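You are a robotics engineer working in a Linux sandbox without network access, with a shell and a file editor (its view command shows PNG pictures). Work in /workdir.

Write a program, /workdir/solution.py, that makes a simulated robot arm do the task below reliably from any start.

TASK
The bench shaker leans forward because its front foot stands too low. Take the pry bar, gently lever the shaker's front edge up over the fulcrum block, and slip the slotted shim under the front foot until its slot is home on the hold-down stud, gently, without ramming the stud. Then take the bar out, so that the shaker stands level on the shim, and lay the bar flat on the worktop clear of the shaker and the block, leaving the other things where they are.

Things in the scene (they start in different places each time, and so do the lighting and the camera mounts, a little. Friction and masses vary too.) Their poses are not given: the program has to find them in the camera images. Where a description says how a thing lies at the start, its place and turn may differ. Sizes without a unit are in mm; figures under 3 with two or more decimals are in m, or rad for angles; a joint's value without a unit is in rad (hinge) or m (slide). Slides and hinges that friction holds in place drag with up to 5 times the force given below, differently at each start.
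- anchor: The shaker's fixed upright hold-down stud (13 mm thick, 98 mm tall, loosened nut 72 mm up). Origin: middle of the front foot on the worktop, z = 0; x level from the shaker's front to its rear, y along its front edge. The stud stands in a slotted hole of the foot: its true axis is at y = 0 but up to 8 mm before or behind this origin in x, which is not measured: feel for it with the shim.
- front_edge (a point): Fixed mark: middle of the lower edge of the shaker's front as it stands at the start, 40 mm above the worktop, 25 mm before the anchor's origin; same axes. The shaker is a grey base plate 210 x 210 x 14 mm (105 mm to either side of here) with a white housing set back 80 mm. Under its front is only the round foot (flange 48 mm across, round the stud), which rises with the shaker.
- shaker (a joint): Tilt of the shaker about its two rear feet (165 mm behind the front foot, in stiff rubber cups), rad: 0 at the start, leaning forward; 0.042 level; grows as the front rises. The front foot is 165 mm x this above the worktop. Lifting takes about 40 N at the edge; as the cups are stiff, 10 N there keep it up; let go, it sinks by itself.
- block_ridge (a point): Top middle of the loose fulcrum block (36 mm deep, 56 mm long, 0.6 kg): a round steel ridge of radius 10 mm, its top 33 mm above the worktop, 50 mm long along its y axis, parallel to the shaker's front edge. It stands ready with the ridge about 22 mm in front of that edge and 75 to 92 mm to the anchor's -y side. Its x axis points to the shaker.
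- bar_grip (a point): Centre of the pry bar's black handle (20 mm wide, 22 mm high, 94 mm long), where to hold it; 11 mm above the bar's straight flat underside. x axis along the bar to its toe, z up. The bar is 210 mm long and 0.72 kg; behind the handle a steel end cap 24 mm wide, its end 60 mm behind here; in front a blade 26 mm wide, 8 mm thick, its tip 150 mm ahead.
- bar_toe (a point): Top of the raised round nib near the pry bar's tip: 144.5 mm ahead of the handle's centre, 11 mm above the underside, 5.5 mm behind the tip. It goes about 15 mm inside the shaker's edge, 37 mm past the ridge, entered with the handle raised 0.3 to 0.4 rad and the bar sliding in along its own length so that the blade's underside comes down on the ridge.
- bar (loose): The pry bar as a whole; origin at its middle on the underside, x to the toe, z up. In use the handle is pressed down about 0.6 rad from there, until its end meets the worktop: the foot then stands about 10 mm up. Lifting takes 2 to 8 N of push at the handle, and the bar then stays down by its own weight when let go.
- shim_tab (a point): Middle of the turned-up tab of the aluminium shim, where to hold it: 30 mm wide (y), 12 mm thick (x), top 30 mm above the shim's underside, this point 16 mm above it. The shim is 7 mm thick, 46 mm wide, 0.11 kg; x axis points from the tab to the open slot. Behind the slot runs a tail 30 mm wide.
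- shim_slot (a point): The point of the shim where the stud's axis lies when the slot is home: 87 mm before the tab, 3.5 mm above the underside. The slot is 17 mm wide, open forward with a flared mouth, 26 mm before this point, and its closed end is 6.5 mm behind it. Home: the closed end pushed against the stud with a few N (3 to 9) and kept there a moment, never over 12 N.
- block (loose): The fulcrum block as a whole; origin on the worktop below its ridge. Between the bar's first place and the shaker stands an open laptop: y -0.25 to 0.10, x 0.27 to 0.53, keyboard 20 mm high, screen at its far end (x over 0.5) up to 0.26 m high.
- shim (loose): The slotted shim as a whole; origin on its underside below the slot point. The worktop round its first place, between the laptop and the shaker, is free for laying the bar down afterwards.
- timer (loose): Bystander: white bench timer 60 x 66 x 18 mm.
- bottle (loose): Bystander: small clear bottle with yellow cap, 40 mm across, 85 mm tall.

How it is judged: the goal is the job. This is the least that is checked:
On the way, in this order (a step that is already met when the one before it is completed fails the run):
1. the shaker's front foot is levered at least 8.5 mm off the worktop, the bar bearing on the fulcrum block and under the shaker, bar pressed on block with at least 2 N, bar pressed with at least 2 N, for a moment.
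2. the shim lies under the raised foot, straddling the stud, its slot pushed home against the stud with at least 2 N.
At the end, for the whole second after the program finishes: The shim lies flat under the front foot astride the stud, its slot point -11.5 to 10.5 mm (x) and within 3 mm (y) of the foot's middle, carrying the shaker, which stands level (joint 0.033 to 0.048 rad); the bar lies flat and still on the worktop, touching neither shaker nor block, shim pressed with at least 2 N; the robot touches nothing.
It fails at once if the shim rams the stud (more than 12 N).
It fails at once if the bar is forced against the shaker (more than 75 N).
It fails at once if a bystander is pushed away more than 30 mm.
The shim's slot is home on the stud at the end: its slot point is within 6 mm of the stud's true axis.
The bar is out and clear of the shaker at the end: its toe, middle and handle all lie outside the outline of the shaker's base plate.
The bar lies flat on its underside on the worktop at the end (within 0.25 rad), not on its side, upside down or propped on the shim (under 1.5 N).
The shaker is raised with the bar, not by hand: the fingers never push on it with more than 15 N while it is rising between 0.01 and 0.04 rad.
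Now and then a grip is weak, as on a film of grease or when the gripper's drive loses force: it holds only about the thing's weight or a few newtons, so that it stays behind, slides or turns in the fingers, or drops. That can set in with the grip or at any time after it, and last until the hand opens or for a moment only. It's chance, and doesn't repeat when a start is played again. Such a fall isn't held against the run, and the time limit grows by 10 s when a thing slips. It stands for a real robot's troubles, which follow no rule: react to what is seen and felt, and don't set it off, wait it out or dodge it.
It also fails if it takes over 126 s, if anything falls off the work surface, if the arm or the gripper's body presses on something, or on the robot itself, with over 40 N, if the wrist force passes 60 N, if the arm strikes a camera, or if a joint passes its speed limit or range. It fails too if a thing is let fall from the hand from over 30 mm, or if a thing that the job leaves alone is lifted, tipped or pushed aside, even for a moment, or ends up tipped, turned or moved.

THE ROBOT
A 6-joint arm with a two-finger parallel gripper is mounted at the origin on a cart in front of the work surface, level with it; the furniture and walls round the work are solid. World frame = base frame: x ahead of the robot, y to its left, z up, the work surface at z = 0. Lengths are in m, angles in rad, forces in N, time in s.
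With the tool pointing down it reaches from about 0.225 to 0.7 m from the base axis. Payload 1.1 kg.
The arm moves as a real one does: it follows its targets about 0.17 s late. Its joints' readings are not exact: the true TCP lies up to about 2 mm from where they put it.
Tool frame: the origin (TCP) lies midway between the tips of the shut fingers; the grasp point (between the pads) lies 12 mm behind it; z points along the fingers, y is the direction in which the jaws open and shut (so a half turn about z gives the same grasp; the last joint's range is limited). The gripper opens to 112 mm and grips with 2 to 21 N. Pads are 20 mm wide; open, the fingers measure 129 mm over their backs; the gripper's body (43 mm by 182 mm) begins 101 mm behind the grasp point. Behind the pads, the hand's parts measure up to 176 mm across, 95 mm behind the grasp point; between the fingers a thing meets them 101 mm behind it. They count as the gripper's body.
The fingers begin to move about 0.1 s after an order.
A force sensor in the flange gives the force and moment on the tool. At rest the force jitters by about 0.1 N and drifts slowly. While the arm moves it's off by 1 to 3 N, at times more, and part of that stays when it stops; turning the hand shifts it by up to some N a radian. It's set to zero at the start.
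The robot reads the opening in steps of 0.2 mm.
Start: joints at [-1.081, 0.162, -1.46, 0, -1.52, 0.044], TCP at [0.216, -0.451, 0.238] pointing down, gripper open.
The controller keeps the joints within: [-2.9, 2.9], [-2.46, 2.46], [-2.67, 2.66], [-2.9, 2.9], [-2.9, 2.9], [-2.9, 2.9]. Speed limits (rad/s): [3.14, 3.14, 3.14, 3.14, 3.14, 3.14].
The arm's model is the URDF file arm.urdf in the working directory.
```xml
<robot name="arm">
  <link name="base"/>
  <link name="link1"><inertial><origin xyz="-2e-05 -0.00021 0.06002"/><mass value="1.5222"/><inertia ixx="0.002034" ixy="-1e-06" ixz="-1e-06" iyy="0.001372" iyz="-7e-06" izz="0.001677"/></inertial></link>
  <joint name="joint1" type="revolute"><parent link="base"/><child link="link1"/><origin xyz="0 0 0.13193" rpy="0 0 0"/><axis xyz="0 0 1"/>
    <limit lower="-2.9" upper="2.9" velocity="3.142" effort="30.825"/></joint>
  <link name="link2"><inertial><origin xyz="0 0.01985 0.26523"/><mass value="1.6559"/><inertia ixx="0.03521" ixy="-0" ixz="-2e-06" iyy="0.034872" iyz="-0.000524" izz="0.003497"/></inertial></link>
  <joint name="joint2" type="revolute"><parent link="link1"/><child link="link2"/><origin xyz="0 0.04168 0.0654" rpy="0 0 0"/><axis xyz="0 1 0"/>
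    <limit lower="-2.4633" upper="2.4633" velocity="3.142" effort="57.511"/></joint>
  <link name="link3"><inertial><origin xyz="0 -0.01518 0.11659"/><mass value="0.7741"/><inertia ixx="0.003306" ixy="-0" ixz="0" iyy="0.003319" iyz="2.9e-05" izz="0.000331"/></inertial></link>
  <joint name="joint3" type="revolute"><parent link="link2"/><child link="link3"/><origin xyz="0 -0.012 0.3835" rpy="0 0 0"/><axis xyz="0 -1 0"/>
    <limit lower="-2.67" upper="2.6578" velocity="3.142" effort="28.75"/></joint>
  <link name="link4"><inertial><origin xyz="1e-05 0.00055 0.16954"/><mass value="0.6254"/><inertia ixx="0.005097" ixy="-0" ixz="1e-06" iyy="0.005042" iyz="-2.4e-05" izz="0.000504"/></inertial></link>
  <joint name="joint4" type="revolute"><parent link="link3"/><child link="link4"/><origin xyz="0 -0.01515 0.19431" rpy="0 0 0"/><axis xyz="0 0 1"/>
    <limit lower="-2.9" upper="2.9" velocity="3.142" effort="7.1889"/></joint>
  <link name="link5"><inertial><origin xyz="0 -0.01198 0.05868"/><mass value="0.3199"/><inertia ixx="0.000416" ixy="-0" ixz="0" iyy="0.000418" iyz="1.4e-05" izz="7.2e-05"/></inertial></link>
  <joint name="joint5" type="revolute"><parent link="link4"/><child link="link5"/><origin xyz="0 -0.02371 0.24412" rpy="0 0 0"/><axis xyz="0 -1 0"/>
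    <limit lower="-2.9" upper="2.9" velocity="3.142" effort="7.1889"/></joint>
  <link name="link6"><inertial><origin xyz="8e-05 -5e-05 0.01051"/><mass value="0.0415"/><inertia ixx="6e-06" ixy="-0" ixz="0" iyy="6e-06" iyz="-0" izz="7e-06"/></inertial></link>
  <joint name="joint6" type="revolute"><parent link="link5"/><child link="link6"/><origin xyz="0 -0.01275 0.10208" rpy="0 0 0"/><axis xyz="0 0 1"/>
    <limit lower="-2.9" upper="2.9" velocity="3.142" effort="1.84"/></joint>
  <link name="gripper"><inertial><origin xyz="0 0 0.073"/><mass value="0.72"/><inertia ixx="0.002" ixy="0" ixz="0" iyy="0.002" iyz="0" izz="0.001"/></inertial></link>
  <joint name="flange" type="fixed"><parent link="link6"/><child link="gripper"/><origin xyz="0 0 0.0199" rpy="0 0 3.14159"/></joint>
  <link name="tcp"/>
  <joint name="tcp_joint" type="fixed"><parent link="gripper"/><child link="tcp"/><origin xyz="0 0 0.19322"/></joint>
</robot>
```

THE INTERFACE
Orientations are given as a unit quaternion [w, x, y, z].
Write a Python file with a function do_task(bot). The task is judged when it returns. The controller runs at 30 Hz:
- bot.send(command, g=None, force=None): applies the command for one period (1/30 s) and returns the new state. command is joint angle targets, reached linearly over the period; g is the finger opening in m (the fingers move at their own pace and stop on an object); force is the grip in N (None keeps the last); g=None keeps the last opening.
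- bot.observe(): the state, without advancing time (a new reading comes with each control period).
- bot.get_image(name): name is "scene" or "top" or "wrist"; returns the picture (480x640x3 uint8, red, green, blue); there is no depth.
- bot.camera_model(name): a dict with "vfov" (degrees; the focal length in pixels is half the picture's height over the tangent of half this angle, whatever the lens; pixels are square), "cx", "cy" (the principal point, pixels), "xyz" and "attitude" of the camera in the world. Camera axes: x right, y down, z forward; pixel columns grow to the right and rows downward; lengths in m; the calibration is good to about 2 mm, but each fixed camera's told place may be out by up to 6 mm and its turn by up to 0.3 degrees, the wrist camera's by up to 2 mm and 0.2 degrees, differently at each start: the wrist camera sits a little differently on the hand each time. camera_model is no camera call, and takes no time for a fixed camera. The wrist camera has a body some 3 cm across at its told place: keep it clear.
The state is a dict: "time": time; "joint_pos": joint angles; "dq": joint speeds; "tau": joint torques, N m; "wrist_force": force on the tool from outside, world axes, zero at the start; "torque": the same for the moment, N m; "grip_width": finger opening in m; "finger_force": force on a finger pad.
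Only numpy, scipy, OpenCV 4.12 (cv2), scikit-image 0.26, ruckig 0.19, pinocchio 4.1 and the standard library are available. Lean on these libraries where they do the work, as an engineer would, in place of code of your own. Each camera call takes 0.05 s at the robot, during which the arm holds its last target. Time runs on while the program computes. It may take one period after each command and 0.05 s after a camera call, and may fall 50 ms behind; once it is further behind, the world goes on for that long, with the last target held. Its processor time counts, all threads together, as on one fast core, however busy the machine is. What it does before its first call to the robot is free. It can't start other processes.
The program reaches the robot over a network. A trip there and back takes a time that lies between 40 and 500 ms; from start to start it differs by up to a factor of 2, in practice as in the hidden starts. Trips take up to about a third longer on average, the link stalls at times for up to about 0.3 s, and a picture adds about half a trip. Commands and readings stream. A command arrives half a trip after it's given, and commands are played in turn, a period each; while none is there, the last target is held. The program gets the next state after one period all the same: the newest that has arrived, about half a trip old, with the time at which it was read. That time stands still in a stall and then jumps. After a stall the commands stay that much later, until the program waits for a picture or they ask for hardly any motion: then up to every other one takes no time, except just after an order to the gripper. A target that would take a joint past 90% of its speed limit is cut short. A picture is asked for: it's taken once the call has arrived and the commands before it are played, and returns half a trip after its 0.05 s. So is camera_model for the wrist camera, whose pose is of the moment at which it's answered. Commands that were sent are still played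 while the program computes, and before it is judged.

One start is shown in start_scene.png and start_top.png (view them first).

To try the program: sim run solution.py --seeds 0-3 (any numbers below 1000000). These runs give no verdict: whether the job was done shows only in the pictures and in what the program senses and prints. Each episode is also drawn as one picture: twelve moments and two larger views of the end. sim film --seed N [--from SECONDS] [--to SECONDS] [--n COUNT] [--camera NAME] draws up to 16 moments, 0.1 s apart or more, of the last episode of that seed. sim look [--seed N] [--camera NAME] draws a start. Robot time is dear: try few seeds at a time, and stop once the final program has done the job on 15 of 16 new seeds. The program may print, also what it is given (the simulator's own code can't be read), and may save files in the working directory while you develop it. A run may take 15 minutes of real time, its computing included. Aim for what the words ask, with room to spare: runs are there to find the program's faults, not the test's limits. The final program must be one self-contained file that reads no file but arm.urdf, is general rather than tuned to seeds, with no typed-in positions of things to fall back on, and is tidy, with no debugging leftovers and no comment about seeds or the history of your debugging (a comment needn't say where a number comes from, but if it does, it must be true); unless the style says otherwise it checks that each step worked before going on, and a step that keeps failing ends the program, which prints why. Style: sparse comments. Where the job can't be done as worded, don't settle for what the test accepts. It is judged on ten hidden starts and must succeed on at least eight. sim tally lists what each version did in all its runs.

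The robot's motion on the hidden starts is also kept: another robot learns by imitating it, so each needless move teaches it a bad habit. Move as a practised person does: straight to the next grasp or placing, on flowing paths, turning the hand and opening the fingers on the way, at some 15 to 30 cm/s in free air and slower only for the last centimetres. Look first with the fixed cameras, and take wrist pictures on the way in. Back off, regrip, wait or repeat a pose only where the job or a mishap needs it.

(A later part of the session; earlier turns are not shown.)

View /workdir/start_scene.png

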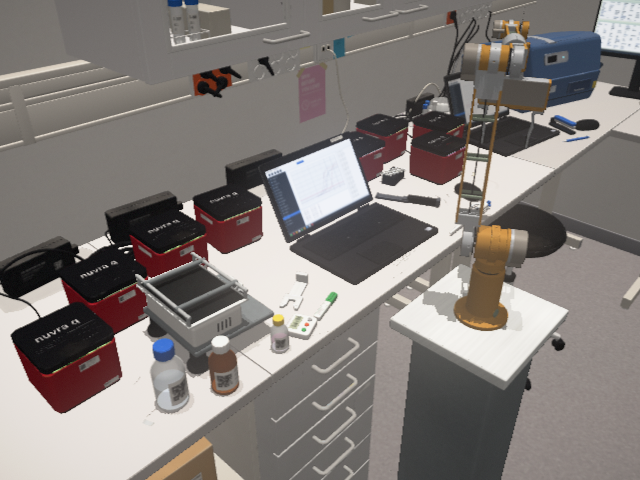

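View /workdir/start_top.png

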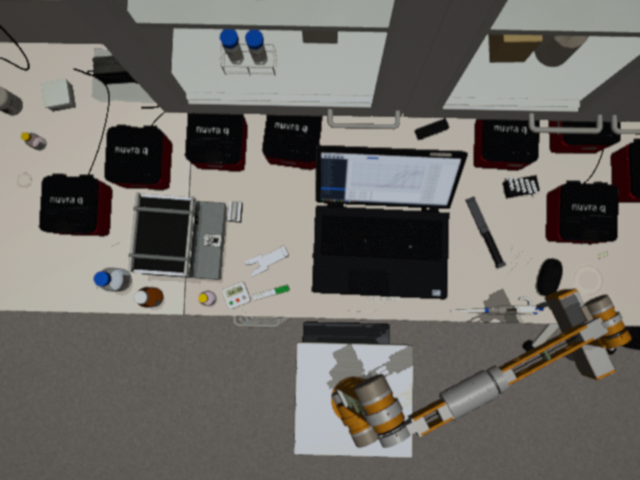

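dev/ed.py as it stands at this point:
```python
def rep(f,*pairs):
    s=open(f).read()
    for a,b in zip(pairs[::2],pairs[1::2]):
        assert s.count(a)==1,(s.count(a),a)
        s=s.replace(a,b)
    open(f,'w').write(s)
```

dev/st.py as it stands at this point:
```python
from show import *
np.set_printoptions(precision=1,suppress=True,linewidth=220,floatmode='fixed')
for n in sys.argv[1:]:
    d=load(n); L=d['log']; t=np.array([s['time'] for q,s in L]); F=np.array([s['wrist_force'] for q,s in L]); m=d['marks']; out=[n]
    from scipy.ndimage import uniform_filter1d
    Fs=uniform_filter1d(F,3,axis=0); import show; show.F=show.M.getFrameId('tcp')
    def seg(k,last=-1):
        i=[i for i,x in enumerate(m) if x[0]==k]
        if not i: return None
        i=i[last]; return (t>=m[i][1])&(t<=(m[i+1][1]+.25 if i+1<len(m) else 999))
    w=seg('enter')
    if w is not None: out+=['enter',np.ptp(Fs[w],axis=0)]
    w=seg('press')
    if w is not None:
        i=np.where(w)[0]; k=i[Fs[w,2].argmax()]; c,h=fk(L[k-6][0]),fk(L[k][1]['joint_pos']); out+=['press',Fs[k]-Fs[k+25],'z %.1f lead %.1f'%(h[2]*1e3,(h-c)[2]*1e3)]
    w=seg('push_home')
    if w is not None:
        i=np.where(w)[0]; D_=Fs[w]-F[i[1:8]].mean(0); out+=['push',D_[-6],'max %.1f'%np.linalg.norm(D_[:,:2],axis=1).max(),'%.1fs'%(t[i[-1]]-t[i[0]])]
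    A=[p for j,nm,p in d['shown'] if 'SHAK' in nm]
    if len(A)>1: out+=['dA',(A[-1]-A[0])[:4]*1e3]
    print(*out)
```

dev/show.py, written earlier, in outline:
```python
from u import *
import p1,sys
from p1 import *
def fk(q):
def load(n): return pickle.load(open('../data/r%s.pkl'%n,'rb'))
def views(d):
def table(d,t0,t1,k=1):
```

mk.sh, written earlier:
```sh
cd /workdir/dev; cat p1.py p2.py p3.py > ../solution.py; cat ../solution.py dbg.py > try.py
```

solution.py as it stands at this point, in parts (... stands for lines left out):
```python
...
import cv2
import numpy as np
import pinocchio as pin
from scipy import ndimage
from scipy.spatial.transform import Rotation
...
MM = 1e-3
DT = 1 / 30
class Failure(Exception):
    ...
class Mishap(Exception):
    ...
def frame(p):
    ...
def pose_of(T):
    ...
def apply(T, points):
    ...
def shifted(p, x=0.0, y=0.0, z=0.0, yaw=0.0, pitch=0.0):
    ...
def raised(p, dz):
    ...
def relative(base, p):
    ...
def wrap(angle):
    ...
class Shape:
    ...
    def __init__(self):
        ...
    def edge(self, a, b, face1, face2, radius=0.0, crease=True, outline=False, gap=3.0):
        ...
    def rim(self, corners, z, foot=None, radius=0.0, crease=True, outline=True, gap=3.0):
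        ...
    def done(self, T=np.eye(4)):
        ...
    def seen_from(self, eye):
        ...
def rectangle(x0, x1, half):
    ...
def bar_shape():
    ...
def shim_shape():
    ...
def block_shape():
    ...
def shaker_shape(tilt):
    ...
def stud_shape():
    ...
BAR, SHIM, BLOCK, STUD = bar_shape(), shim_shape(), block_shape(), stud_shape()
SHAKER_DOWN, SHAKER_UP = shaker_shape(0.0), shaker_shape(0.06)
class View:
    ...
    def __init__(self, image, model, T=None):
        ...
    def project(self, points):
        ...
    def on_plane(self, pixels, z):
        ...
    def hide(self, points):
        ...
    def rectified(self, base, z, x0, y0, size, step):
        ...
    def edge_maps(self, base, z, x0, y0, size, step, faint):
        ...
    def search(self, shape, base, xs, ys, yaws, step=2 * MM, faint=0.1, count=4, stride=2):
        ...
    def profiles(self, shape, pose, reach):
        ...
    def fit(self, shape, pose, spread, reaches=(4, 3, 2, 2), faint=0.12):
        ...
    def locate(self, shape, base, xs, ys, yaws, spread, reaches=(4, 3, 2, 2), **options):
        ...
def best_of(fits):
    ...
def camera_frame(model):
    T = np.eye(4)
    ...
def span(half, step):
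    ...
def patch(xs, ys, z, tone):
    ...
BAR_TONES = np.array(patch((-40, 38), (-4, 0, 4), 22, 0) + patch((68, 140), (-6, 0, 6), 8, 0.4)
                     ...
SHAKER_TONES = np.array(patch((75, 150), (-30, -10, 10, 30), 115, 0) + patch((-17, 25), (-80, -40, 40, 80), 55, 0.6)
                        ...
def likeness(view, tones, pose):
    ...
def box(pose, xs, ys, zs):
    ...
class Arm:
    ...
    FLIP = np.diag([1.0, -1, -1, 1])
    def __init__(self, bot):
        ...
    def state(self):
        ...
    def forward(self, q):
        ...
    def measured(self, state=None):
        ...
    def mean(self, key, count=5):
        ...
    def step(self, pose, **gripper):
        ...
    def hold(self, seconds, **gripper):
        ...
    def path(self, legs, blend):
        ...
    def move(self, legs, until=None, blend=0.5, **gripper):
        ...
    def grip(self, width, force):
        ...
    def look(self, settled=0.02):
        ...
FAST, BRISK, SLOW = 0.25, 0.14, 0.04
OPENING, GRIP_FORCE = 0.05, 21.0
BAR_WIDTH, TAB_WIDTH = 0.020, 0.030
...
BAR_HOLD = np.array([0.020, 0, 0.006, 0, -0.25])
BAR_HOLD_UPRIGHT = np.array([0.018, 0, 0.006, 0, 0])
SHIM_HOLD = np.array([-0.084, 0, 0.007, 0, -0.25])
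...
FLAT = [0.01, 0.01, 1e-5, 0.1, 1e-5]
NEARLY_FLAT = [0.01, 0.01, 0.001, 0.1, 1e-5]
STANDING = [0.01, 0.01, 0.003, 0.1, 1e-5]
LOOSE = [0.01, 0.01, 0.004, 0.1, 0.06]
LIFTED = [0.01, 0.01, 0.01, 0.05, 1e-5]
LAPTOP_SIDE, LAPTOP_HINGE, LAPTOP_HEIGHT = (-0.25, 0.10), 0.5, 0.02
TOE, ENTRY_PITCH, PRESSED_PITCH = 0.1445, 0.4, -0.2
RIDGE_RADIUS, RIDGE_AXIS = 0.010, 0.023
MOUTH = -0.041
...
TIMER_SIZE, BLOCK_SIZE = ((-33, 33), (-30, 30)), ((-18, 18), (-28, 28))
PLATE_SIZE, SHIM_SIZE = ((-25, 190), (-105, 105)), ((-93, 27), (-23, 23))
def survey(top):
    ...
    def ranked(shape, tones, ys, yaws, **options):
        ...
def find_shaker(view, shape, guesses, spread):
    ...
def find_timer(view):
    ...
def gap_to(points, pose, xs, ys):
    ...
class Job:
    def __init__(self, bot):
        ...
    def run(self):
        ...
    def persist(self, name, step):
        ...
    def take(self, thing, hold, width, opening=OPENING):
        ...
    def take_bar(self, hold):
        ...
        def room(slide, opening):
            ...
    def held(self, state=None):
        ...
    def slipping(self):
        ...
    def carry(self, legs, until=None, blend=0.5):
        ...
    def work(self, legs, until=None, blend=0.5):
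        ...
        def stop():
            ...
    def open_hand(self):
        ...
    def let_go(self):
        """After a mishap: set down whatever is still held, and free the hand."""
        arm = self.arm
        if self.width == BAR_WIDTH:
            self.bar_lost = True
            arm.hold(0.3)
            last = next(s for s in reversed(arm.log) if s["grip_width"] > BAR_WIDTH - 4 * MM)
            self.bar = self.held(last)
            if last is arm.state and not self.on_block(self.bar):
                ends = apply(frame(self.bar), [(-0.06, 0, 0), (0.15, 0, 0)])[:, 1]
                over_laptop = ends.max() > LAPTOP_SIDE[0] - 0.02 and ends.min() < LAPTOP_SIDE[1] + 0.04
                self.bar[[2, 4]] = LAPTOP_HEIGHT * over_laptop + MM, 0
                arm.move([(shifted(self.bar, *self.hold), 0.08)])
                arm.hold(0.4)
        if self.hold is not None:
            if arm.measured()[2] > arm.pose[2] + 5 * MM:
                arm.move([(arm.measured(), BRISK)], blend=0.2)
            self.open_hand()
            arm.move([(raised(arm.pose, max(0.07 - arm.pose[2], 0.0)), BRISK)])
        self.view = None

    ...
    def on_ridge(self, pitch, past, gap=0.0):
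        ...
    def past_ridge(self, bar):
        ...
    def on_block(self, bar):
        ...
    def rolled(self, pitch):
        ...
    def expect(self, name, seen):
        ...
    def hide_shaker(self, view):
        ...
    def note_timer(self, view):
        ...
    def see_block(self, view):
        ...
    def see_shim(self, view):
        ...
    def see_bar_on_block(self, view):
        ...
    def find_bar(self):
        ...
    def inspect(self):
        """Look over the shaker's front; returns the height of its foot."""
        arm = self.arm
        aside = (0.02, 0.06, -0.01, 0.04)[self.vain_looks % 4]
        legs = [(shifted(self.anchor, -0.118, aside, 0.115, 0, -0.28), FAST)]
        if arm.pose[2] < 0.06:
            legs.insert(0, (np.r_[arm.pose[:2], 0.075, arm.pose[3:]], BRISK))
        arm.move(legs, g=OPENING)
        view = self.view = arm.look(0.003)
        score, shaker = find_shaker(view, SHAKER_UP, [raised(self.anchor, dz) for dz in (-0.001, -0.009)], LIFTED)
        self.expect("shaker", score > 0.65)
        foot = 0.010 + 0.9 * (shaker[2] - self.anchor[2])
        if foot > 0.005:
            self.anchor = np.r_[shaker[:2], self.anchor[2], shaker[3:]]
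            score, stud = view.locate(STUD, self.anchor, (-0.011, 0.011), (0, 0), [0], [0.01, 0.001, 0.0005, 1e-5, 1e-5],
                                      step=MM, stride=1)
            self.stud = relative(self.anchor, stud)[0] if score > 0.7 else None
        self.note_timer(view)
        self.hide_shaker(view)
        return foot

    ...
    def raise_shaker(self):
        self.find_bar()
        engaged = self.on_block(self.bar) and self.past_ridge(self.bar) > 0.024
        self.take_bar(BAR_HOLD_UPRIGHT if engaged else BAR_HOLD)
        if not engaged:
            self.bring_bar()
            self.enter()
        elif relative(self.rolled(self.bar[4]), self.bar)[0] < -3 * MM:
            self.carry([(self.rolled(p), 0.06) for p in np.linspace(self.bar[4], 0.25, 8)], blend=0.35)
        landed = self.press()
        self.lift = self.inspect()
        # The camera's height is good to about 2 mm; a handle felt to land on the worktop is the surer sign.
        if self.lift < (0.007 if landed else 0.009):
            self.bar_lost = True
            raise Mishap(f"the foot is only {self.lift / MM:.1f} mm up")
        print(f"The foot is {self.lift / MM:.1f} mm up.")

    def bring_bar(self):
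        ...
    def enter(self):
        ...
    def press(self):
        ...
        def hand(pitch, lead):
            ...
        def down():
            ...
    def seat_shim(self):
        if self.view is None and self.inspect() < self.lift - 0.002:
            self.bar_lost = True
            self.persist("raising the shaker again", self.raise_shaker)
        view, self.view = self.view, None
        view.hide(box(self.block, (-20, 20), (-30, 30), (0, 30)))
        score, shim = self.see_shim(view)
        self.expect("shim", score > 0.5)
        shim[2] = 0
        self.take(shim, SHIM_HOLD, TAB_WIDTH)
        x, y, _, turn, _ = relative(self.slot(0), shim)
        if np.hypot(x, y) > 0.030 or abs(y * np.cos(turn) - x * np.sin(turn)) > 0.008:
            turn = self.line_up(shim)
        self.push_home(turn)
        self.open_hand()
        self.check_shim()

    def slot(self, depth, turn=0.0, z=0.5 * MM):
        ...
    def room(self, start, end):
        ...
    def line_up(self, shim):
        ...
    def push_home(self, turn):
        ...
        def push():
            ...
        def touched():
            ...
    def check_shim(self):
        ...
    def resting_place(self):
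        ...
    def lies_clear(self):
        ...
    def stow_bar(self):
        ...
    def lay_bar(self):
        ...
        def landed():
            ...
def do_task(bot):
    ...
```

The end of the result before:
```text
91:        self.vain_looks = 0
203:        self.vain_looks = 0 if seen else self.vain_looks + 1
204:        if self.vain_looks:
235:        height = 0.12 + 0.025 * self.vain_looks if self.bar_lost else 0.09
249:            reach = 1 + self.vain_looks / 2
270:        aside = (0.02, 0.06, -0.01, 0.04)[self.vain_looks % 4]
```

```bash
cd /workdir/dev; python3 - <<'E'
from ed import rep
rep('p3.py','''        self.expect("shaker", score > 0.65)
''','''        if score < 0.65:
            self.expect("shaker", False)
''','''        landed = self.press()
''','''        landed = self.press()
        self.bar_lost = True
''','''0.009):
            self.bar_lost = True
''','''0.009):
''','''self.lift - 0.002:
            self.bar_lost = True
''','''self.lift - 0.002:
            self.bar_lost = True
''')
E
sh mk.sh; cd ..; for s in 22 20 6; do sim run dev/try.py --seeds $s > /tmp/o$s & done; wait; cat /tmp/o22 /tmp/o20 /tmp/o6 | tee /tmp/o | grep -v drawn; cd dev; python3 st.py $(grep -o 'data/r[0-9]*' /tmp/o | cut -c7-)
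```

```text
seed 22: ran (38.58 s, 0.75 s of it while the program computed)
  peaks (forces smoothed over 0.04 s; joint_speed as a share of its limit): {'wrist_N': 23.77, 'joint_speed': 0.49}
  printed:
    The foot is 10.4 mm up.
    The shim is home, -0.4 mm from where the stud was expected, under 5.6 N.
    Done: the foot rests 7.6 mm up on the shim and the bar lies clear.
    data/r2868.pkl timer=[[10.0, 145.0, -2773.0], [12.0, 145.0, -2769.0]] stud=2.1 turn=0.0 home=[-0.2559 -0.9351 -3.7675]
    1bar:0.93 2bar:0.92 2shak:0.94 2bloc:0.92 3shak:0.89 3stud:0.84 3shim:0.84 4shim:0.84 5bar:0.84 5shim:0.72 6shak:0.89 6stud:0.82 6bar:0.90
1 run
seed 20: ran (40.38 s, 0.72 s of it while the program computed)
  peaks (forces smoothed over 0.04 s; joint_speed as a share of its limit): {'wrist_N': 24.49, 'joint_speed': 0.44}
  printed:
    The foot is 12.1 mm up.
    The shim is home, -0.2 mm from where the stud was expected, under 6.4 N.
    Done: the foot rests 9.0 mm up on the shim and the bar lies clear.
    data/r2864.pkl timer=[[-27.0, 151.0, -2495.0], [-25.0, 151.0, -2494.0]] stud=1.3 turn=0.0 home=[-0.1549 -1.123  -3.9985]
    1bar:0.93 2bar:0.90 2shak:0.93 2bloc:0.85 3shak:0.90 3stud:0.78 3shim:0.70 4shim:0.74 5bar:0.82 5shim:0.74 6shak:0.84 6stud:0.79 6bar:0.88
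1 run
seed 6: ran (39.04 s, 0.7 s of it while the program computed)
  peaks (forces smoothed over 0.04 s; joint_speed as a share of its limit): {'wrist_N': 25.3, 'joint_speed': 0.42}
  printed:
    The foot is 10.1 mm up.
    The shim is home, +0.5 mm from where the stud was expected, under 6.0 N.
    Done: the foot rests 7.6 mm up on the shim and the bar lies clear.
    data/r2865.pkl timer=[[-180.0, 60.0, -3041.0], [-179.0, 60.0, -3042.0]] stud=10.4 turn=0.0 home=[ 0.5382 -0.8552 -1.7721]
    1bar:0.96 2bar:0.93 2shak:0.97 2bloc:0.90 3shak:0.91 3stud:0.93 3shim:0.87 4shim:0.89 5bar:0.86 5shim:0.83 6shak:0.94 6stud:0.94 6bar:0.86
1 run
2868 enter [2.3 2.3 1.7] press [-4.5 -2.0 24.3] z 19.0 lead 16.9 push [ 0.6 -6.0  2.2] max 6.3 5.0s dA [ 0.3 -0.7 -2.7 -1.2]
2864 enter [2.1 3.1 4.3] press [-5.6 -2.6 23.9] z 18.9 lead 19.9 push [ 0.3 -6.3  2.3] max 6.6 5.1s dA [ 0.3 -1.7 -1.1 -5.3]
2865 enter [1.7 1.7 2.9] press [-5.5 -1.9 25.2] z 19.2 lead 3.0 push [ 0.2 -6.3  2.2] max 6.4 5.1s dA [-0.1 -1.0 -2.7 -1.1]
```

```bash
cd /workdir/dev; python3 - <<'E'
import glob,pickle,numpy as np
from show import *
out=[]
for f in sorted(glob.glob('../data/r*.pkl')):
    d=pickle.load(open(f,'rb'))
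    sh=[(j,p) for j,n,p in d['shown'] if n=='SHAKER_UP']; st=dict((j,p) for j,n,p in d['shown'] if n=='STUD')
    for j,p in sh[:1]:
        if j in st: out.append((f[9:13],np.round(relative(p,st[j])[:2]*1e3,1).tolist()))
print(out)
E
python3 show.py 2864; cp ../pics/a.png ../pics/a20.png 2>/dev/null || ls pics
```

```text
[('1363', [1.1, 0.1]), ('1783', [-1.8, 0.2]), ('1803', [-6.6, 0.1]), ('1823', [4.8, -0.1]), ('1940', [-1.3, 0.3]), ('1943', [-4.8, 0.2]), ('1944', [3.2, -0.0]), ('1945', [3.2, 0.5]), ('2106', [7.5, 0.4]), ('2108', [5.1, 0.2]), ('2111', [1.7, 0.1]), ('2114', [-3.7, 0.5]), ('2206', [3.9, 0.1]), ('2208', [-1.1, 0.2]), ('2380', [-3.0, 0.5]), ('2382', [3.0, 0.2]), ('2384', [3.8, 0.5]), ('2386', [9.1, 0.3]), ('2526', [-1.4, 0.4]), ('2527', [-0.0, 0.2]), ('2528', [3.8, 0.3]), ('2581', [4.2, 0.4]), ('2589', [2.5, 0.1]), ('2597', [-6.6, 0.7]), ('2600', [6.5, 0.1]), ('2864', [-0.2, 0.2]), ('2865', [9.4, 0.3]), ('2868', [0.9, 0.4])]
find_bar 0.7
  v1 BAR 0.93 [ 0.4195 -0.3607  0.001   0.0028  0.    ] rel [-0.0011  0.0029  0.001  -0.0079  0.    ]
take 3.2
bring_bar 5.3
  v2 BAR 0.90 [ 0.4651  0.1882  0.0775  1.5717 -0.1649] rel [ 0.0014 -0.0005 -0.0006  0.0015 -0.0051]
  v2 BAR 0.87 [ 0.465   0.1878  0.0769  1.5724 -0.1432] rel [ 0.0009 -0.0004  0.0048  0.0022  0.0166]
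  v2 BAR 0.90 [ 0.4654  0.1869  0.0804  1.5758 -0.1212] rel [ 0.0002 -0.0008  0.0025  0.0056 -0.1114]
  v2 BAR 0.80 [ 0.4649  0.1861  0.0757  1.5696 -0.1785] rel [-0.0013 -0.0003 -0.0019 -0.0006  0.1313]
  v2 SHAKER_DOWN 0.93 [ 0.4331  0.3819 -0.0015  1.5827 -0.    ] rel [ 0.0042 -0.0059 -0.0015  0.0131 -0.    ]
  v2 BLOCK 0.85 [ 0.5252  0.336  -0.001   1.5972  0.    ] rel [-0.047  -0.0915  0.0004  0.0144  0.    ]
enter 9.6
press 11.8
open_hand 15.6
  -> press True
inspect 15.8
  v3 SHAKER_UP 0.90 [ 0.4333  0.3816  0.0009  1.5776 -0.    ] rel [-0.0003 -0.0002  0.0033 -0.0051 -0.    ]
  v3 STUD 0.78 [ 0.4331  0.3814 -0.0015  1.5776 -0.    ] rel [-0.0002  0.0002 -0.     -0.     -0.    ]
  -> inspect 0.012090130075886593
  timer [-0.027   0.1509  0.0015 -2.4947 -0.    ]
  v3 SHIM 0.70 [ 0.3899  0.2837 -0.0016  1.9405 -0.    ] rel [-0.0975  0.044  -0.0001  0.3629 -0.    ]
take 18.1
line_up 20.5
  v4 SHIM 0.74 [ 0.4306  0.3419 -0.0008  1.5995  0.0061] rel [ 0.0016 -0.0002  0.0001  0.0161  0.0027]
  -> line_up 0.0
push_home 22.1
open_hand 27.0
check_shim 27.1
  v5 BAR 0.82 [ 0.5297  0.2302  0.0107  1.6128 -0.1994] rel [-0.0019 -0.0018  0.0004  0.0153  0.0005]
  v5 SHIM 0.74 [ 0.4338  0.3804 -0.002   1.5774 -0.    ] rel [-0.001  -0.0005 -0.0005 -0.0002  0.    ]
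resting_place 29.2
  -> resting_place [ 0.5085  0.1981 -0.      0.8776 -0.    ]
take 29.2
open_hand 36.0
inspect 36.1
  v6 SHAKER_UP 0.84 [ 0.4334  0.3802 -0.0025  1.5774 -0.    ] rel [-0.0013 -0.0001 -0.0001 -0.0002 -0.    ]
  v6 STUD 0.79 [ 0.4333  0.3815 -0.0015  1.5774 -0.    ] rel [ 0.0013  0.0001 -0.0001 -0.     -0.    ]
  -> inspect 0.009045856511796478
  timer [-0.0255  0.1509  0.0015 -2.4941 -0.    ]
  v6 BAR 0.88 [ 0.5158  0.1998 -0.0051  0.8905 -0.0089] rel [ 0.0059 -0.0045 -0.0036  0.0129 -0.0089]
```

```bash
cd /workdir/dev; python3 - <<'E'
from ed import rep
rep('p3.py','(-0.011, 0.011), (0, 0)','(-0.011, 0.013), (0, 0)')
E
sh mk.sh; cd ..; python3 - <<'E'
import ast,re,collections
s=open('solution.py').read(); t=ast.parse(s)
names=set()
for n in ast.walk(t):
    if isinstance(n,(ast.FunctionDef,ast.ClassDef)): names.add(n.name)
    if isinstance(n,ast.Name) and isinstance(n.ctx,ast.Store): names.add(n.id)
    if isinstance(n,ast.Attribute) and isinstance(n.ctx,ast.Store): names.add(n.attr)
    if isinstance(n,ast.alias): names.add(n.asname or n.name)
    if isinstance(n,ast.arg): names.add(n.arg)
print([n for n in names if len(re.findall(r'\b%s\b'%n,s))<2]); print(len(s.splitlines()),max(map(len,s.splitlines())))
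E
grep -n '#\|"""' solution.py; sim run solution.py --seeds 100-103
```

```text
['do_task']
986 135
1:"""Lever the shaker up with the pry bar, slide the shim under its front foot, lay the bar down."""
21:# Poses are (x, y, z, yaw, pitch); positive pitch dips the x axis.
52:# Edge models, given in mm.
55:    """Sampled edges. An edge shows if one of its two faces does; `outline` edges also serve the coarse search."""
68:        """A prism's top edges at height z and bottom edges at height `foot`; corners run anticlockwise."""
101:    """Origin on the underside below the handle's centre."""
115:    """Origin on the underside below the slot point."""
134:    """Anchor frame. Drawn level, then tipped about the rear feet."""
155:    """A picture with its camera; finds and fits edge models."""
180:        """The picture laid on the plane z of frame `base`, with x along the columns."""
187:        """Edge evidence, 0 to 1, for each of 12 edge directions."""
203:        """Best placements of the shape in the plane of `base`, within the ranges xs and ys."""
226:        """Visible model points, their image normals, and edge strength along those, every half pixel."""
247:        """Refine a pose whose prior standard deviations are `spread`; returns (share of edges matched, pose)."""
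294:# Expected brightness, 0 black to 1 worktop.
312:    """Hand poses have x towards the camera side and z up the fingers."""
360:        """Straight (pose, speed) legs, their corners and ends rounded over `blend` seconds."""
373:        """Follow the legs; returns True if `until` cut the motion short."""
386:        """Shut the fingers; returns whether they stopped on something `width` wide."""
396:        """A wrist picture, asked for once the hand is within `settled` of its target."""
417:# Hand poses in the thing's frame. Leaning back brings the far end into the wrist camera's view.
421:# Prior spreads for View.fit.
432:# Footprints in mm, as x and y ranges.
438:    """Rough poses of the bar and the shaker's anchor in the top picture."""
456:    """Its rounded edges lie close together, so the best fit is tried again from nudged poses."""
468:    """The timer's pose from its green and orange buttons, 19 mm apart, or None."""
485:    """Level distance from points to a rectangle (mm) in the frame `pose`; negative inside."""
518:    # Holding things
532:        """Grip at the balance point, or beside it if the bar has fallen next to something."""
549:        """Move the held thing through (pose, speed) legs."""
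553:        """Move the hand while watching the grip."""
571:        """After a mishap: set down whatever is still held, and free the hand."""
591:    # The bar on the block
594:        """The bar's pose with its toe `past` the line where the blade meets the ridge."""
607:        """The working pose at this pitch: the blade rolls on the ridge without sliding."""
611:    # Looking
644:        """Look down on the bar's last known place and find it, also after a fall."""
652:                # Part of the top camera's error at the bar carries over to the shaker.
679:        """Look over the shaker's front; returns the height of its foot."""
700:    # Step 1
714:        # The camera's height is good to about 2 mm; a handle felt to land on the worktop is the surer sign.
720:        """Carry the bar low over the keyboard, short of the screen, and sight the block past its blade."""
755:        """Press until the handle's end meets the worktop. The arm yields up and outwards, so the target leads it."""
761:            # The handle turns between the pads; leaning further would lower the gripper's body onto its neighbours.
784:    # Step 2
804:        """The shim's pose with its slot point `depth` past the stud, coming in at the angle `turn`."""
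809:        """Least distance between the timer and the tab with the fingers on it, on the way between two shim poses."""
818:        """Bring the slot's mouth before the stud, slantwise if the timer is in the way; returns the slant."""
825:            # Draw the tab back first so that the prongs swing clear of the stud.
842:        """Slide in, creep the last millimetres until the stud is felt, then keep 4 to 7 N on it."""
884:        """On the way to the bar's handle, see that the shim has stayed home and how the bar lies."""
897:    # Step 3
900:        """The nearest pose on the worktop with room for the bar, the fingers and the gripper's body."""
seed 100: ran (37.17 s, 0.69 s of it while the program computed)
  peaks (forces smoothed over 0.04 s; joint_speed as a share of its limit): {'wrist_N': 24.02, 'joint_speed': 0.39}
  printed:
    The foot is 10.3 mm up.
    The shim is home, -0.0 mm from where the stud was expected, under 5.7 N.
    Done: the foot rests 7.5 mm up on the shim and the bar lies clear.
seed 101: ran (40.96 s, 0.69 s of it while the program computed)
  peaks (forces smoothed over 0.04 s; joint_speed as a share of its limit): {'wrist_N': 24.21, 'joint_speed': 0.49}
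  printed:
    The foot is 10.5 mm up.
    The shim is home, -0.3 mm from where the stud was expected, under 6.2 N.
    Done: the foot rests 7.9 mm up on the shim and the bar lies clear.
seed 102: ran (23.65 s, 0.51 s of it while the program computed)
  peaks (forces smoothed over 0.04 s; joint_speed as a share of its limit): {'wrist_N': 43.98, 'joint_speed': 0.4}
  printed:
    5.2 s, raising the shaker: the grasp missed
    10.3 s, raising the shaker: the grasp missed
    15.6 s, raising the shaker: the grasp missed
    20.8 s, raising the shaker: the grasp missed
    Stopped: raising the shaker keeps failing.
seed 103: ran (40.18 s, 0.69 s of it while the program computed)
  peaks (forces smoothed over 0.04 s; joint_speed as a share of its limit): {'wrist_N': 24.26, 'joint_speed': 0.4}
  printed:
    The foot is 10.7 mm up.
    The shim is home, -0.5 mm from where the stud was expected, under 5.9 N.
    Done: the foot rests 7.8 mm up on the shim and the bar lies clear.
seed 100 drawn, picture: /workdir/pics/film_70_100.png
seed 101 drawn, picture: /workdir/pics/film_70_101.png
seed 102 drawn, picture: /workdir/pics/film_70_102.png
seed 103 drawn, picture: /workdir/pics/film_70_103.png
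4 run
```

View /workdir/pics/film_70_102.png

```bash
cd /workdir; sim run dev/try.py --seeds 102 | tee /tmp/o | grep -v drawn; cd dev; python3 show.py $(grep -o 'data/r[0-9]*' /tmp/o | cut -c7-)
```

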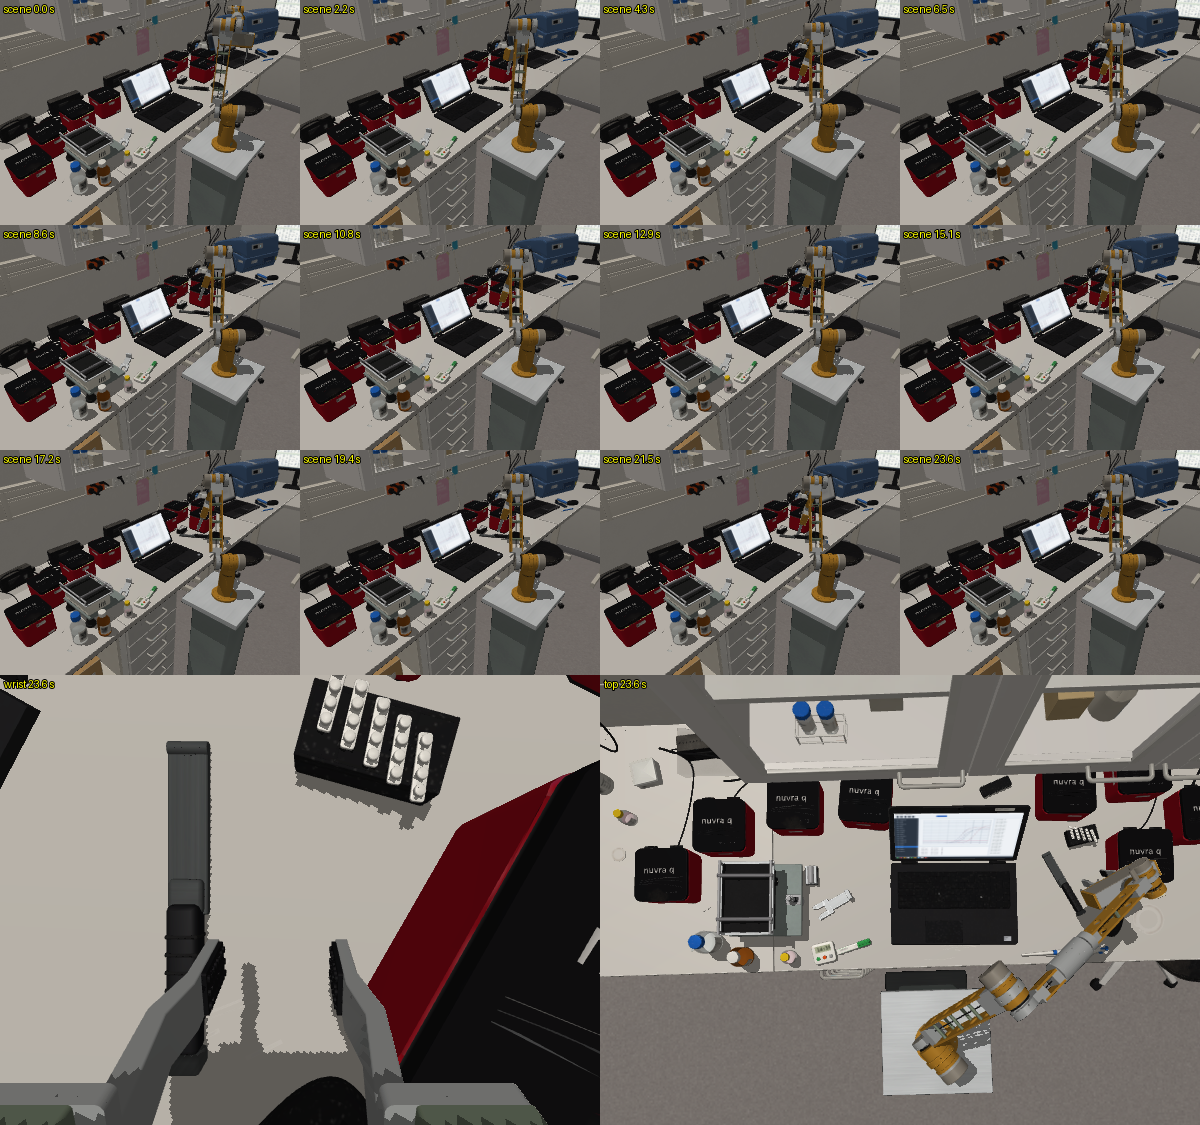

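```text
seed 102: ran (23.65 s, 0.51 s of it while the program computed)
  peaks (forces smoothed over 0.04 s; joint_speed as a share of its limit): {'wrist_N': 44.16, 'joint_speed': 0.4}
  printed:
    5.3 s, raising the shaker: the grasp missed
    10.3 s, raising the shaker: the grasp missed
    15.6 s, raising the shaker: the grasp missed
    20.8 s, raising the shaker: the grasp missed
    Stopped: raising the shaker keeps failing.
    data/r3068.pkl 
    1bar:0.92 2bar:0.96 3bar:0.95 4bar:0.95
1 run
find_bar 0.6
  v1 BAR 0.92 [ 0.4228 -0.4312 -0.0017  0.4552  0.    ] rel [-0.0088 -0.0049 -0.0017  0.002   0.    ]
take 3.2
let_go 5.3
open_hand 5.5
find_bar 6.6
  v2 BAR 0.96 [ 0.4265 -0.4444 -0.0015  0.4568  0.0047] rel [-0.0025 -0.0135 -0.0015  0.0017  0.0047]
  v2 BAR 0.88 [ 0.4279 -0.4437  0.0031  0.4569  0.0676] rel [-0.0009 -0.0135 -0.0069  0.0017  0.0676]
  v2 BAR 0.75 [ 0.4294 -0.443   0.0078  0.4574  0.0771] rel [ 0.0008 -0.0136 -0.0122  0.0022  0.0771]
  v2 BAR 0.96 [ 0.4265 -0.4444 -0.0015  0.4568  0.0044] rel [-0.      0.     -0.     -0.     -0.0003]
  v2 BAR 0.96 [ 0.4265 -0.4444 -0.0015  0.4568  0.0043] rel [ 0.      0.     -0.     -0.     -0.0001]
  v2 BAR 0.96 [ 0.4265 -0.4444 -0.0015  0.4568  0.0044] rel [-0.     -0.      0.      0.      0.0001]
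take 8.0
let_go 10.3
open_hand 10.6
find_bar 11.6
  v3 BAR 0.95 [ 0.4339 -0.4535 -0.0018  0.4731 -0.0044] rel [ 0.0027 -0.0115 -0.0018  0.0163 -0.0044]
  v3 BAR 0.89 [ 0.4354 -0.4528  0.0031  0.4739  0.0597] rel [ 0.0043 -0.0115 -0.0069  0.0171  0.0597]
  v3 BAR 0.79 [ 0.4324 -0.4544  0.0082  0.474   0.0711] rel [ 0.0009 -0.0116 -0.0118  0.0171  0.0711]
  v3 BAR 0.95 [ 0.4339 -0.4536 -0.002   0.4732 -0.0073] rel [-0.0001 -0.     -0.0002  0.0001 -0.0029]
  v3 BAR 0.95 [ 0.4339 -0.4536 -0.002   0.4731 -0.0076] rel [-0.      0.     -0.     -0.0001 -0.0003]
  v3 BAR 0.95 [ 0.4339 -0.4536 -0.002   0.4732 -0.0077] rel [ 0.     -0.     -0.      0.     -0.0001]
take 13.2
let_go 15.6
open_hand 15.8
find_bar 16.9
  v4 BAR 0.94 [ 0.4391 -0.4616 -0.0017  0.4802 -0.004 ] rel [ 0.0009 -0.0096 -0.0017  0.007  -0.004 ]
  v4 BAR 0.89 [ 0.4404 -0.461   0.0027  0.4806  0.0565] rel [ 0.0024 -0.0096 -0.0073  0.0074  0.0565]
  v4 BAR 0.78 [ 0.4375 -0.4626  0.0087  0.4814  0.0734] rel [-0.0009 -0.0097 -0.0113  0.0082  0.0734]
  v4 BAR 0.95 [ 0.4391 -0.4616 -0.0019  0.4802 -0.0052] rel [-0.      0.     -0.0001  0.     -0.0012]
  v4 BAR 0.95 [ 0.4391 -0.4616 -0.0019  0.4802 -0.0054] rel [-0.      0.     -0.     -0.     -0.0002]
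  v4 BAR 0.95 [ 0.4391 -0.4616 -0.0019  0.4802 -0.0054] rel [ 0.  0. -0. -0. -0.]
take 18.2
let_go 20.8
open_hand 21.0
```

View /workdir/pics/a.png

```bash
cd /workdir/dev; python3 - <<'E'
from show import *
d=load('3068'); table(d,3.0,6.0,3)
import glob,pickle
for f in sorted(glob.glob('../data/r*.pkl')):
    d=pickle.load(open(f,'rb'))
    b=[p for j,n,p in d['shown'] if n=='BAR' and j==1]
    if b: print(f[9:13],np.round(b[0][[0,1,3]],3))
E
ls ../data | head -80; cat show.py
```

View /workdir/start_top.png

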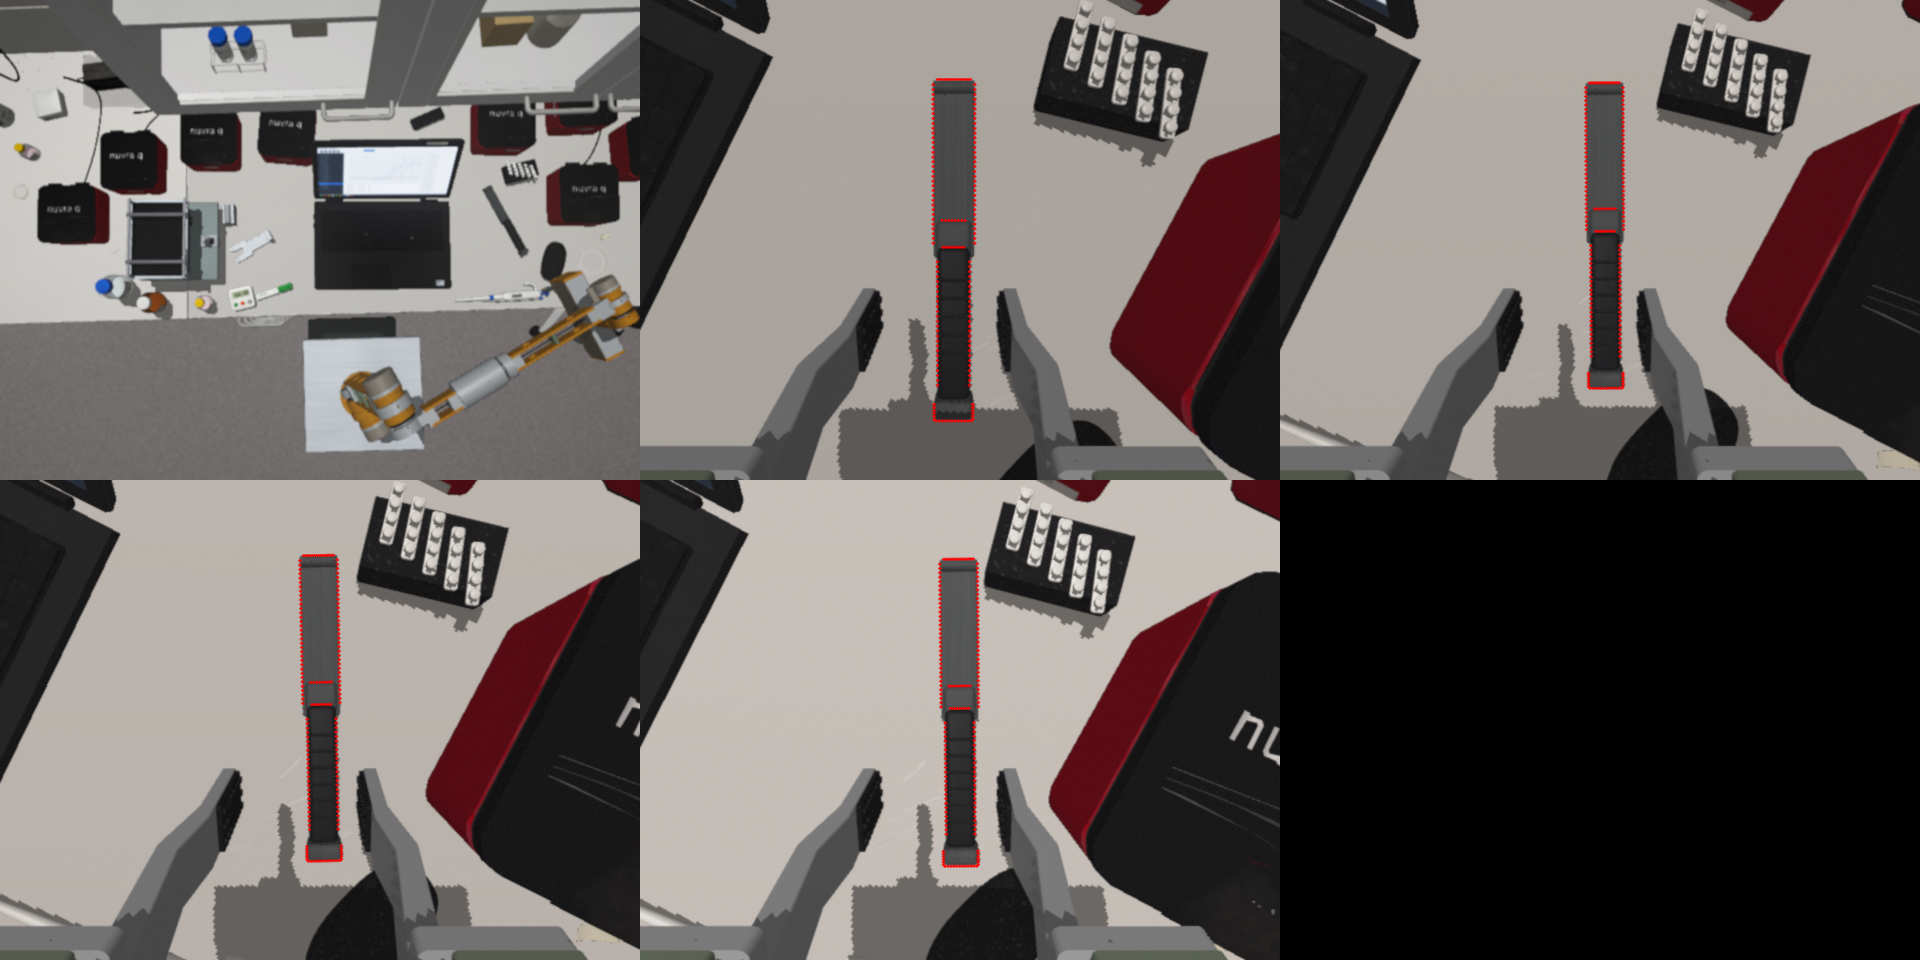

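```text
3.24 [ 437.81 -417.39   90.15  455.76 -249.72] [-0.31 -1.12 -0.18] [ 0.10 -0.71  0.03] [-0.05  0.12 -0.01] 50.1 0.0
3.35 [ 437.67 -417.87   90.04  454.94 -249.81] [-0.09 -0.74 -1.32] [ 0.17 -0.40  0.05] [-0.07  0.12 -0.01] 50.1 0.0
3.45 [ 437.53 -418.20   90.00  454.34 -249.86] [ 0.43 -0.86 -7.04] [ 0.35 -0.37 -0.11] [-0.06  0.13  0.01] 50.1 0.0
3.55 [ 437.47 -418.37   89.96  454.03 -249.92] [  1.28  -1.65 -19.06] [ 0.22 -0.29 -0.19] [-0.06  0.13 -0.01] 50.1 0.0
3.64 [ 437.45 -418.49   89.92  453.82 -249.95] [  2.26  -2.67 -34.37] [ 0.28 -0.15  0.04] [-0.06  0.12 -0.01] 50.1 0.0
3.74 [ 437.85 -418.99   89.26  453.09 -250.30] [  2.54  -3.00 -47.08] [ 0.11 -0.13  0.51] [-0.05  0.12  0.00] 50.1 0.0
3.85 [ 439.39 -420.76   85.79  452.91 -251.43] [  1.28  -1.57 -53.22] [ 0.56 -0.90  1.22] [-0.07  0.12 -0.01] 50.1 0.0
3.95 [ 440.13 -421.60   75.78  453.53 -251.47] [  0.59  -0.78 -50.62] [1.37 0.06 0.72] [-0.06  0.12 -0.00] 50.1 0.0
4.05 [ 440.27 -421.80   61.03  454.17 -250.71] [  0.45  -0.59 -42.82] [ 0.66 -1.56  0.74] [-0.06  0.12  0.00] 50.1 0.0
4.11 [ 440.29 -421.88   52.47  454.44 -250.28] [  0.43  -0.51 -40.43] [ 1.19 -1.41  0.36] [-0.07  0.12 -0.01] 50.1 0.0
4.25 [ 440.50 -422.14   36.07  454.92 -249.86] [  0.22  -0.25 -28.12] [0.37 1.08 0.30] [-0.06  0.13 -0.00] 50.1 0.0
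4.33 [ 440.66 -422.33   29.11  455.02 -249.95] [  0.05  -0.06 -22.84] [0.53 0.25 0.04] [-0.07  0.12 -0.01] 50.1 0.0
4.44 [ 440.56 -422.23   22.70  455.11 -249.82] [  0.16  -0.16 -16.70] [ 0.51 -1.04 -0.10] [-0.05  0.14 -0.01] 50.1 0.0
4.55 [ 440.94 -422.65   17.86  455.12 -250.23] [ -0.23   0.27 -11.86] [ 0.08 -0.18  0.72] [-0.07  0.13  0.00] 50.1 0.0
4.65 [ 441.10 -425.64   15.31  456.16 -248.10] [-0.38  3.25 -9.31] [-2.04  1.70  5.70] [-0.37  0.03 -0.05] 50.1 0.0
4.72 [ 442.01 -429.53   14.45  453.91 -250.15] [-1.29  7.14 -8.45] [-0.10  0.12  7.30] [-0.56 -0.18  0.02] 50.1 0.0
4.85 [ 442.05 -430.97   14.07  451.48 -250.69] [-1.34  8.58 -8.07] [-2.30  2.51  9.95] [-0.57 -0.05 -0.09] 50.1 0.0
4.93 [ 442.20 -431.38   13.97  450.92 -250.95] [-1.48  8.99 -7.97] [-1.91  1.94  9.74] [-0.58 -0.06 -0.10] 47.8 0.0
5.05 [ 441.71 -430.82   14.01  452.71 -250.48] [-0.99  8.43 -8.01] [-3.45  2.93 10.80] [-0.60  0.05 -0.06] 34.5 0.7
5.15 [ 441.85 -431.05   13.97  452.42 -250.66] [-1.14  8.66 -7.97] [-3.01  3.16 10.61] [-0.55  0.03 -0.05] 21.2 0.7
5.20 [ 442.31 -431.84   13.95  450.96 -251.59] [-1.60  9.45 -7.95] [-0.84 -0.32  9.32] [-0.31 -0.14 -0.02] 19.8 21.0
5.35 [ 442.31 -431.88   13.95  450.59 -251.69] [-1.43  8.49 -7.12] [-1.27  0.38  9.64] [-0.36 -0.14 -0.08] 19.8 21.0
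5.45 [ 442.31 -431.88   13.95  450.56 -251.70] [-0.37  2.21 -1.85] [-1.35  0.29  9.32] [-0.37 -0.15 -0.07] 19.8 21.0
5.54 [ 442.32 -431.87   13.95  450.57 -251.71] [-0.00  0.02 -0.03] [-1.35  0.43  9.32] [-0.37 -0.13 -0.07] 19.8 21.0
5.62 [ 442.30 -431.88   13.94  450.58 -251.69] [ 0.01  0.02 -0.02] [-1.03  0.52  9.41] [-0.36 -0.14 -0.06] 19.8 21.0
5.75 [ 442.08 -431.83   13.96  451.73 -250.95] [ 0.23 -0.02  0.09] [-3.59  4.56  9.26] [-1.05  0.07 -0.16] 19.8 20.9
5.85 [ 441.75 -432.36   14.61  452.98 -250.09] [0.57 0.51 1.30] [-3.43  4.01  5.94] [-0.78  0.17 -0.08] 19.8 20.9
5.95 [ 441.98 -433.99   15.04  450.94 -250.69] [0.34 2.13 7.02] [0.09 0.95 4.17] [-0.26 -0.02 -0.02] 20.7 0.0
1783 [ 0.38 -0.36  0.34]
1803 [ 0.41 -0.32  0.05]
1823 [ 0.40 -0.41  0.27]
1940 [ 0.38 -0.36  0.33]
1943 [ 0.37 -0.42  0.28]
1944 [ 0.39 -0.36 -0.01]
1945 [ 0.42 -0.38  0.34]
2106 [ 0.43 -0.37 -0.03]
2108 [ 0.42 -0.39  0.14]
2111 [ 0.43 -0.33  0.23]
2114 [ 0.41 -0.42  0.36]
2204 [ 0.46 -0.33 -0.04]
2206 [ 0.38 -0.39  0.26]
2208 [ 0.43 -0.41  0.05]
2213 [ 0.38 -0.39  0.22]
2380 [ 0.36 -0.41 -0.13]
2382 [ 0.38 -0.39  0.22]
2384 [ 0.39 -0.36  0.13]
2386 [ 0.41 -0.36  0.23]
2526 [ 0.38 -0.32  0.15]
2527 [ 0.42 -0.36  0.01]
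2528 [ 0.40 -0.42  0.47]
2529 [ 0.36 -0.38  0.21]
2581 [ 0.41 -0.35  0.27]
2589 [ 0.42 -0.35  0.36]
2597 [ 0.40 -0.38  0.18]
2600 [ 0.41 -0.37  0.32]
2864 [ 0.42 -0.36  0.00]
2865 [ 0.37 -0.43  0.12]
2868 [ 0.36 -0.38  0.21]
3068 [ 0.42 -0.43  0.46]
e1158.pkl
e1178.pkl
e1179.pkl
g0_992.pkl
g1_993.pkl
g2_996.pkl
g3_994.pkl
g4_1027.pkl
g5_1024.pkl
g6_1030.pkl
g7_1033.pkl
h1483.pkl
h1485.pkl
h1491.pkl
h1493.pkl
h1518.pkl
h1521.pkl
h1524.pkl
h1527.pkl
h1550.pkl
h1553.pkl
h1556.pkl
h1559.pkl
h1583.pkl
h1586.pkl
h1589.pkl
h1592.pkl
h1615.pkl
h1619.pkl
h1622.pkl
h1625.pkl
h1649.pkl
h1652.pkl
h1655.pkl
h1658.pkl
r1363.pkl
r1783.pkl
r1803.pkl
r1823.pkl
r1940.pkl
r1943.pkl
r1944.pkl
r1945.pkl
r2106.pkl
r2108.pkl
r2111.pkl
r2114.pkl
r2204.pkl
r2206.pkl
r2208.pkl
r2213.pkl
r2380.pkl
r2382.pkl
r2384.pkl
r2386.pkl
r2526.pkl
r2527.pkl
r2528.pkl
r2529.pkl
r2581.pkl
r2589.pkl
r2597.pkl
r2600.pkl
r2864.pkl
r2865.pkl
r2868.pkl
r3068.pkl
from u import *
import p1,sys
from p1 import *
M=pin.buildModelFromUrdf('../arm.urdf'); D=M.createData(); F=M.getFrameId('tcp')
def fk(q):
    pin.framesForwardKinematics(M,D,q); return pose_of(D.oMf[F].homogeneous@np.diag([1,-1,-1,1.]))
def load(n): return pickle.load(open('../data/r%s.pkl'%n,'rb'))
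def views(d):
    r=[]
    for im,m,T,c,h in d['views']:
        v=View(im,m,T); v.clear=c.copy(); v.raw=im; v.hand=h; r.append(v)
    return r
def table(d,t0,t1,k=1):
    np.set_printoptions(precision=2,suppress=True,linewidth=200,floatmode='fixed')
    for q,s in [x for x in d['log'] if t0<=x[1]['time']<=t1][::k]:
        c,m=fk(q),fk(s['joint_pos']); print('%.2f'%s['time'],m*1e3,(c-m)[:3]*1e3,s['wrist_force'],s['torque'],'%.1f %.1f'%(s['grip_width']*1e3,s['finger_force']))
def plot(d,name):
    t=np.array([s['time'] for q,s in d['log']]); W=1900; rows=[]
    m=np.array([fk(s['joint_pos']) for q,s in d['log']])
    sp=np.r_[0,np.linalg.norm(np.diff([fk(q)[:3] for q,s in d['log']],axis=0),axis=1)*30]
    for Y,lim in(([s['wrist_force'] for q,s in d['log']],(-20,25,5)),([s['torque'] for q,s in d['log']],(-2,2,.5)),([[s['grip_width']*1e3,s['finger_force'],v*100] for (q,s),v in zip(d['log'],sp)],(0,60,10))):
        im=np.full((380,W,3),255,np.uint8); fy=lambda y:380-(y-lim[0])/(lim[1]-lim[0])*380; fx=lambda x:x/t[-1]*(W-1)
        for y in np.arange(*lim): cv2.line(im,(0,int(fy(y))),(W,int(fy(y))),(220,)*3); cv2.putText(im,'%g'%y,(0,int(fy(y))),0,.4,(0,0,0))
        for x in range(0,int(t[-1])+1,2): cv2.line(im,(int(fx(x)),0),(int(fx(x)),380),(235,)*3); cv2.putText(im,'%d'%x,(int(fx(x)),375),0,.4,(0,0,0))
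        for i,(n,x) in enumerate(d['marks']): cv2.line(im,(int(fx(x)),0),(int(fx(x)),380),(150,)*3); cv2.putText(im,n,(int(fx(x)),12+12*(i%3)),0,.4,(0,0,0))
        for y,c in zip(np.transpose(Y),((255,0,0),(0,160,0),(0,0,255))): cv2.polylines(im,[np.int32(np.c_[fx(t),fy(y)])],False,c)
        rows.append(im)
    save(name,np.vstack(rows))
if __name__=='__main__':
    d=load(sys.argv[1]); ims=[]; print('\n'.join(d.get('notes',[])))
    for i,v in enumerate(views(d)):
        v.clear[:]=1; ims.append(draw(v.raw,v,[(getattr(p1,n),p) for j,n,p in d['shown'] if j==i and hasattr(p1,n)],1))
    while len(ims)%3: ims.append(ims[0]*0)
    save('../pics/a.png',np.vstack([np.hstack(ims[i:i+3]) for i in range(0,len(ims),3)])); plot(d,'../pics/b.png')
```

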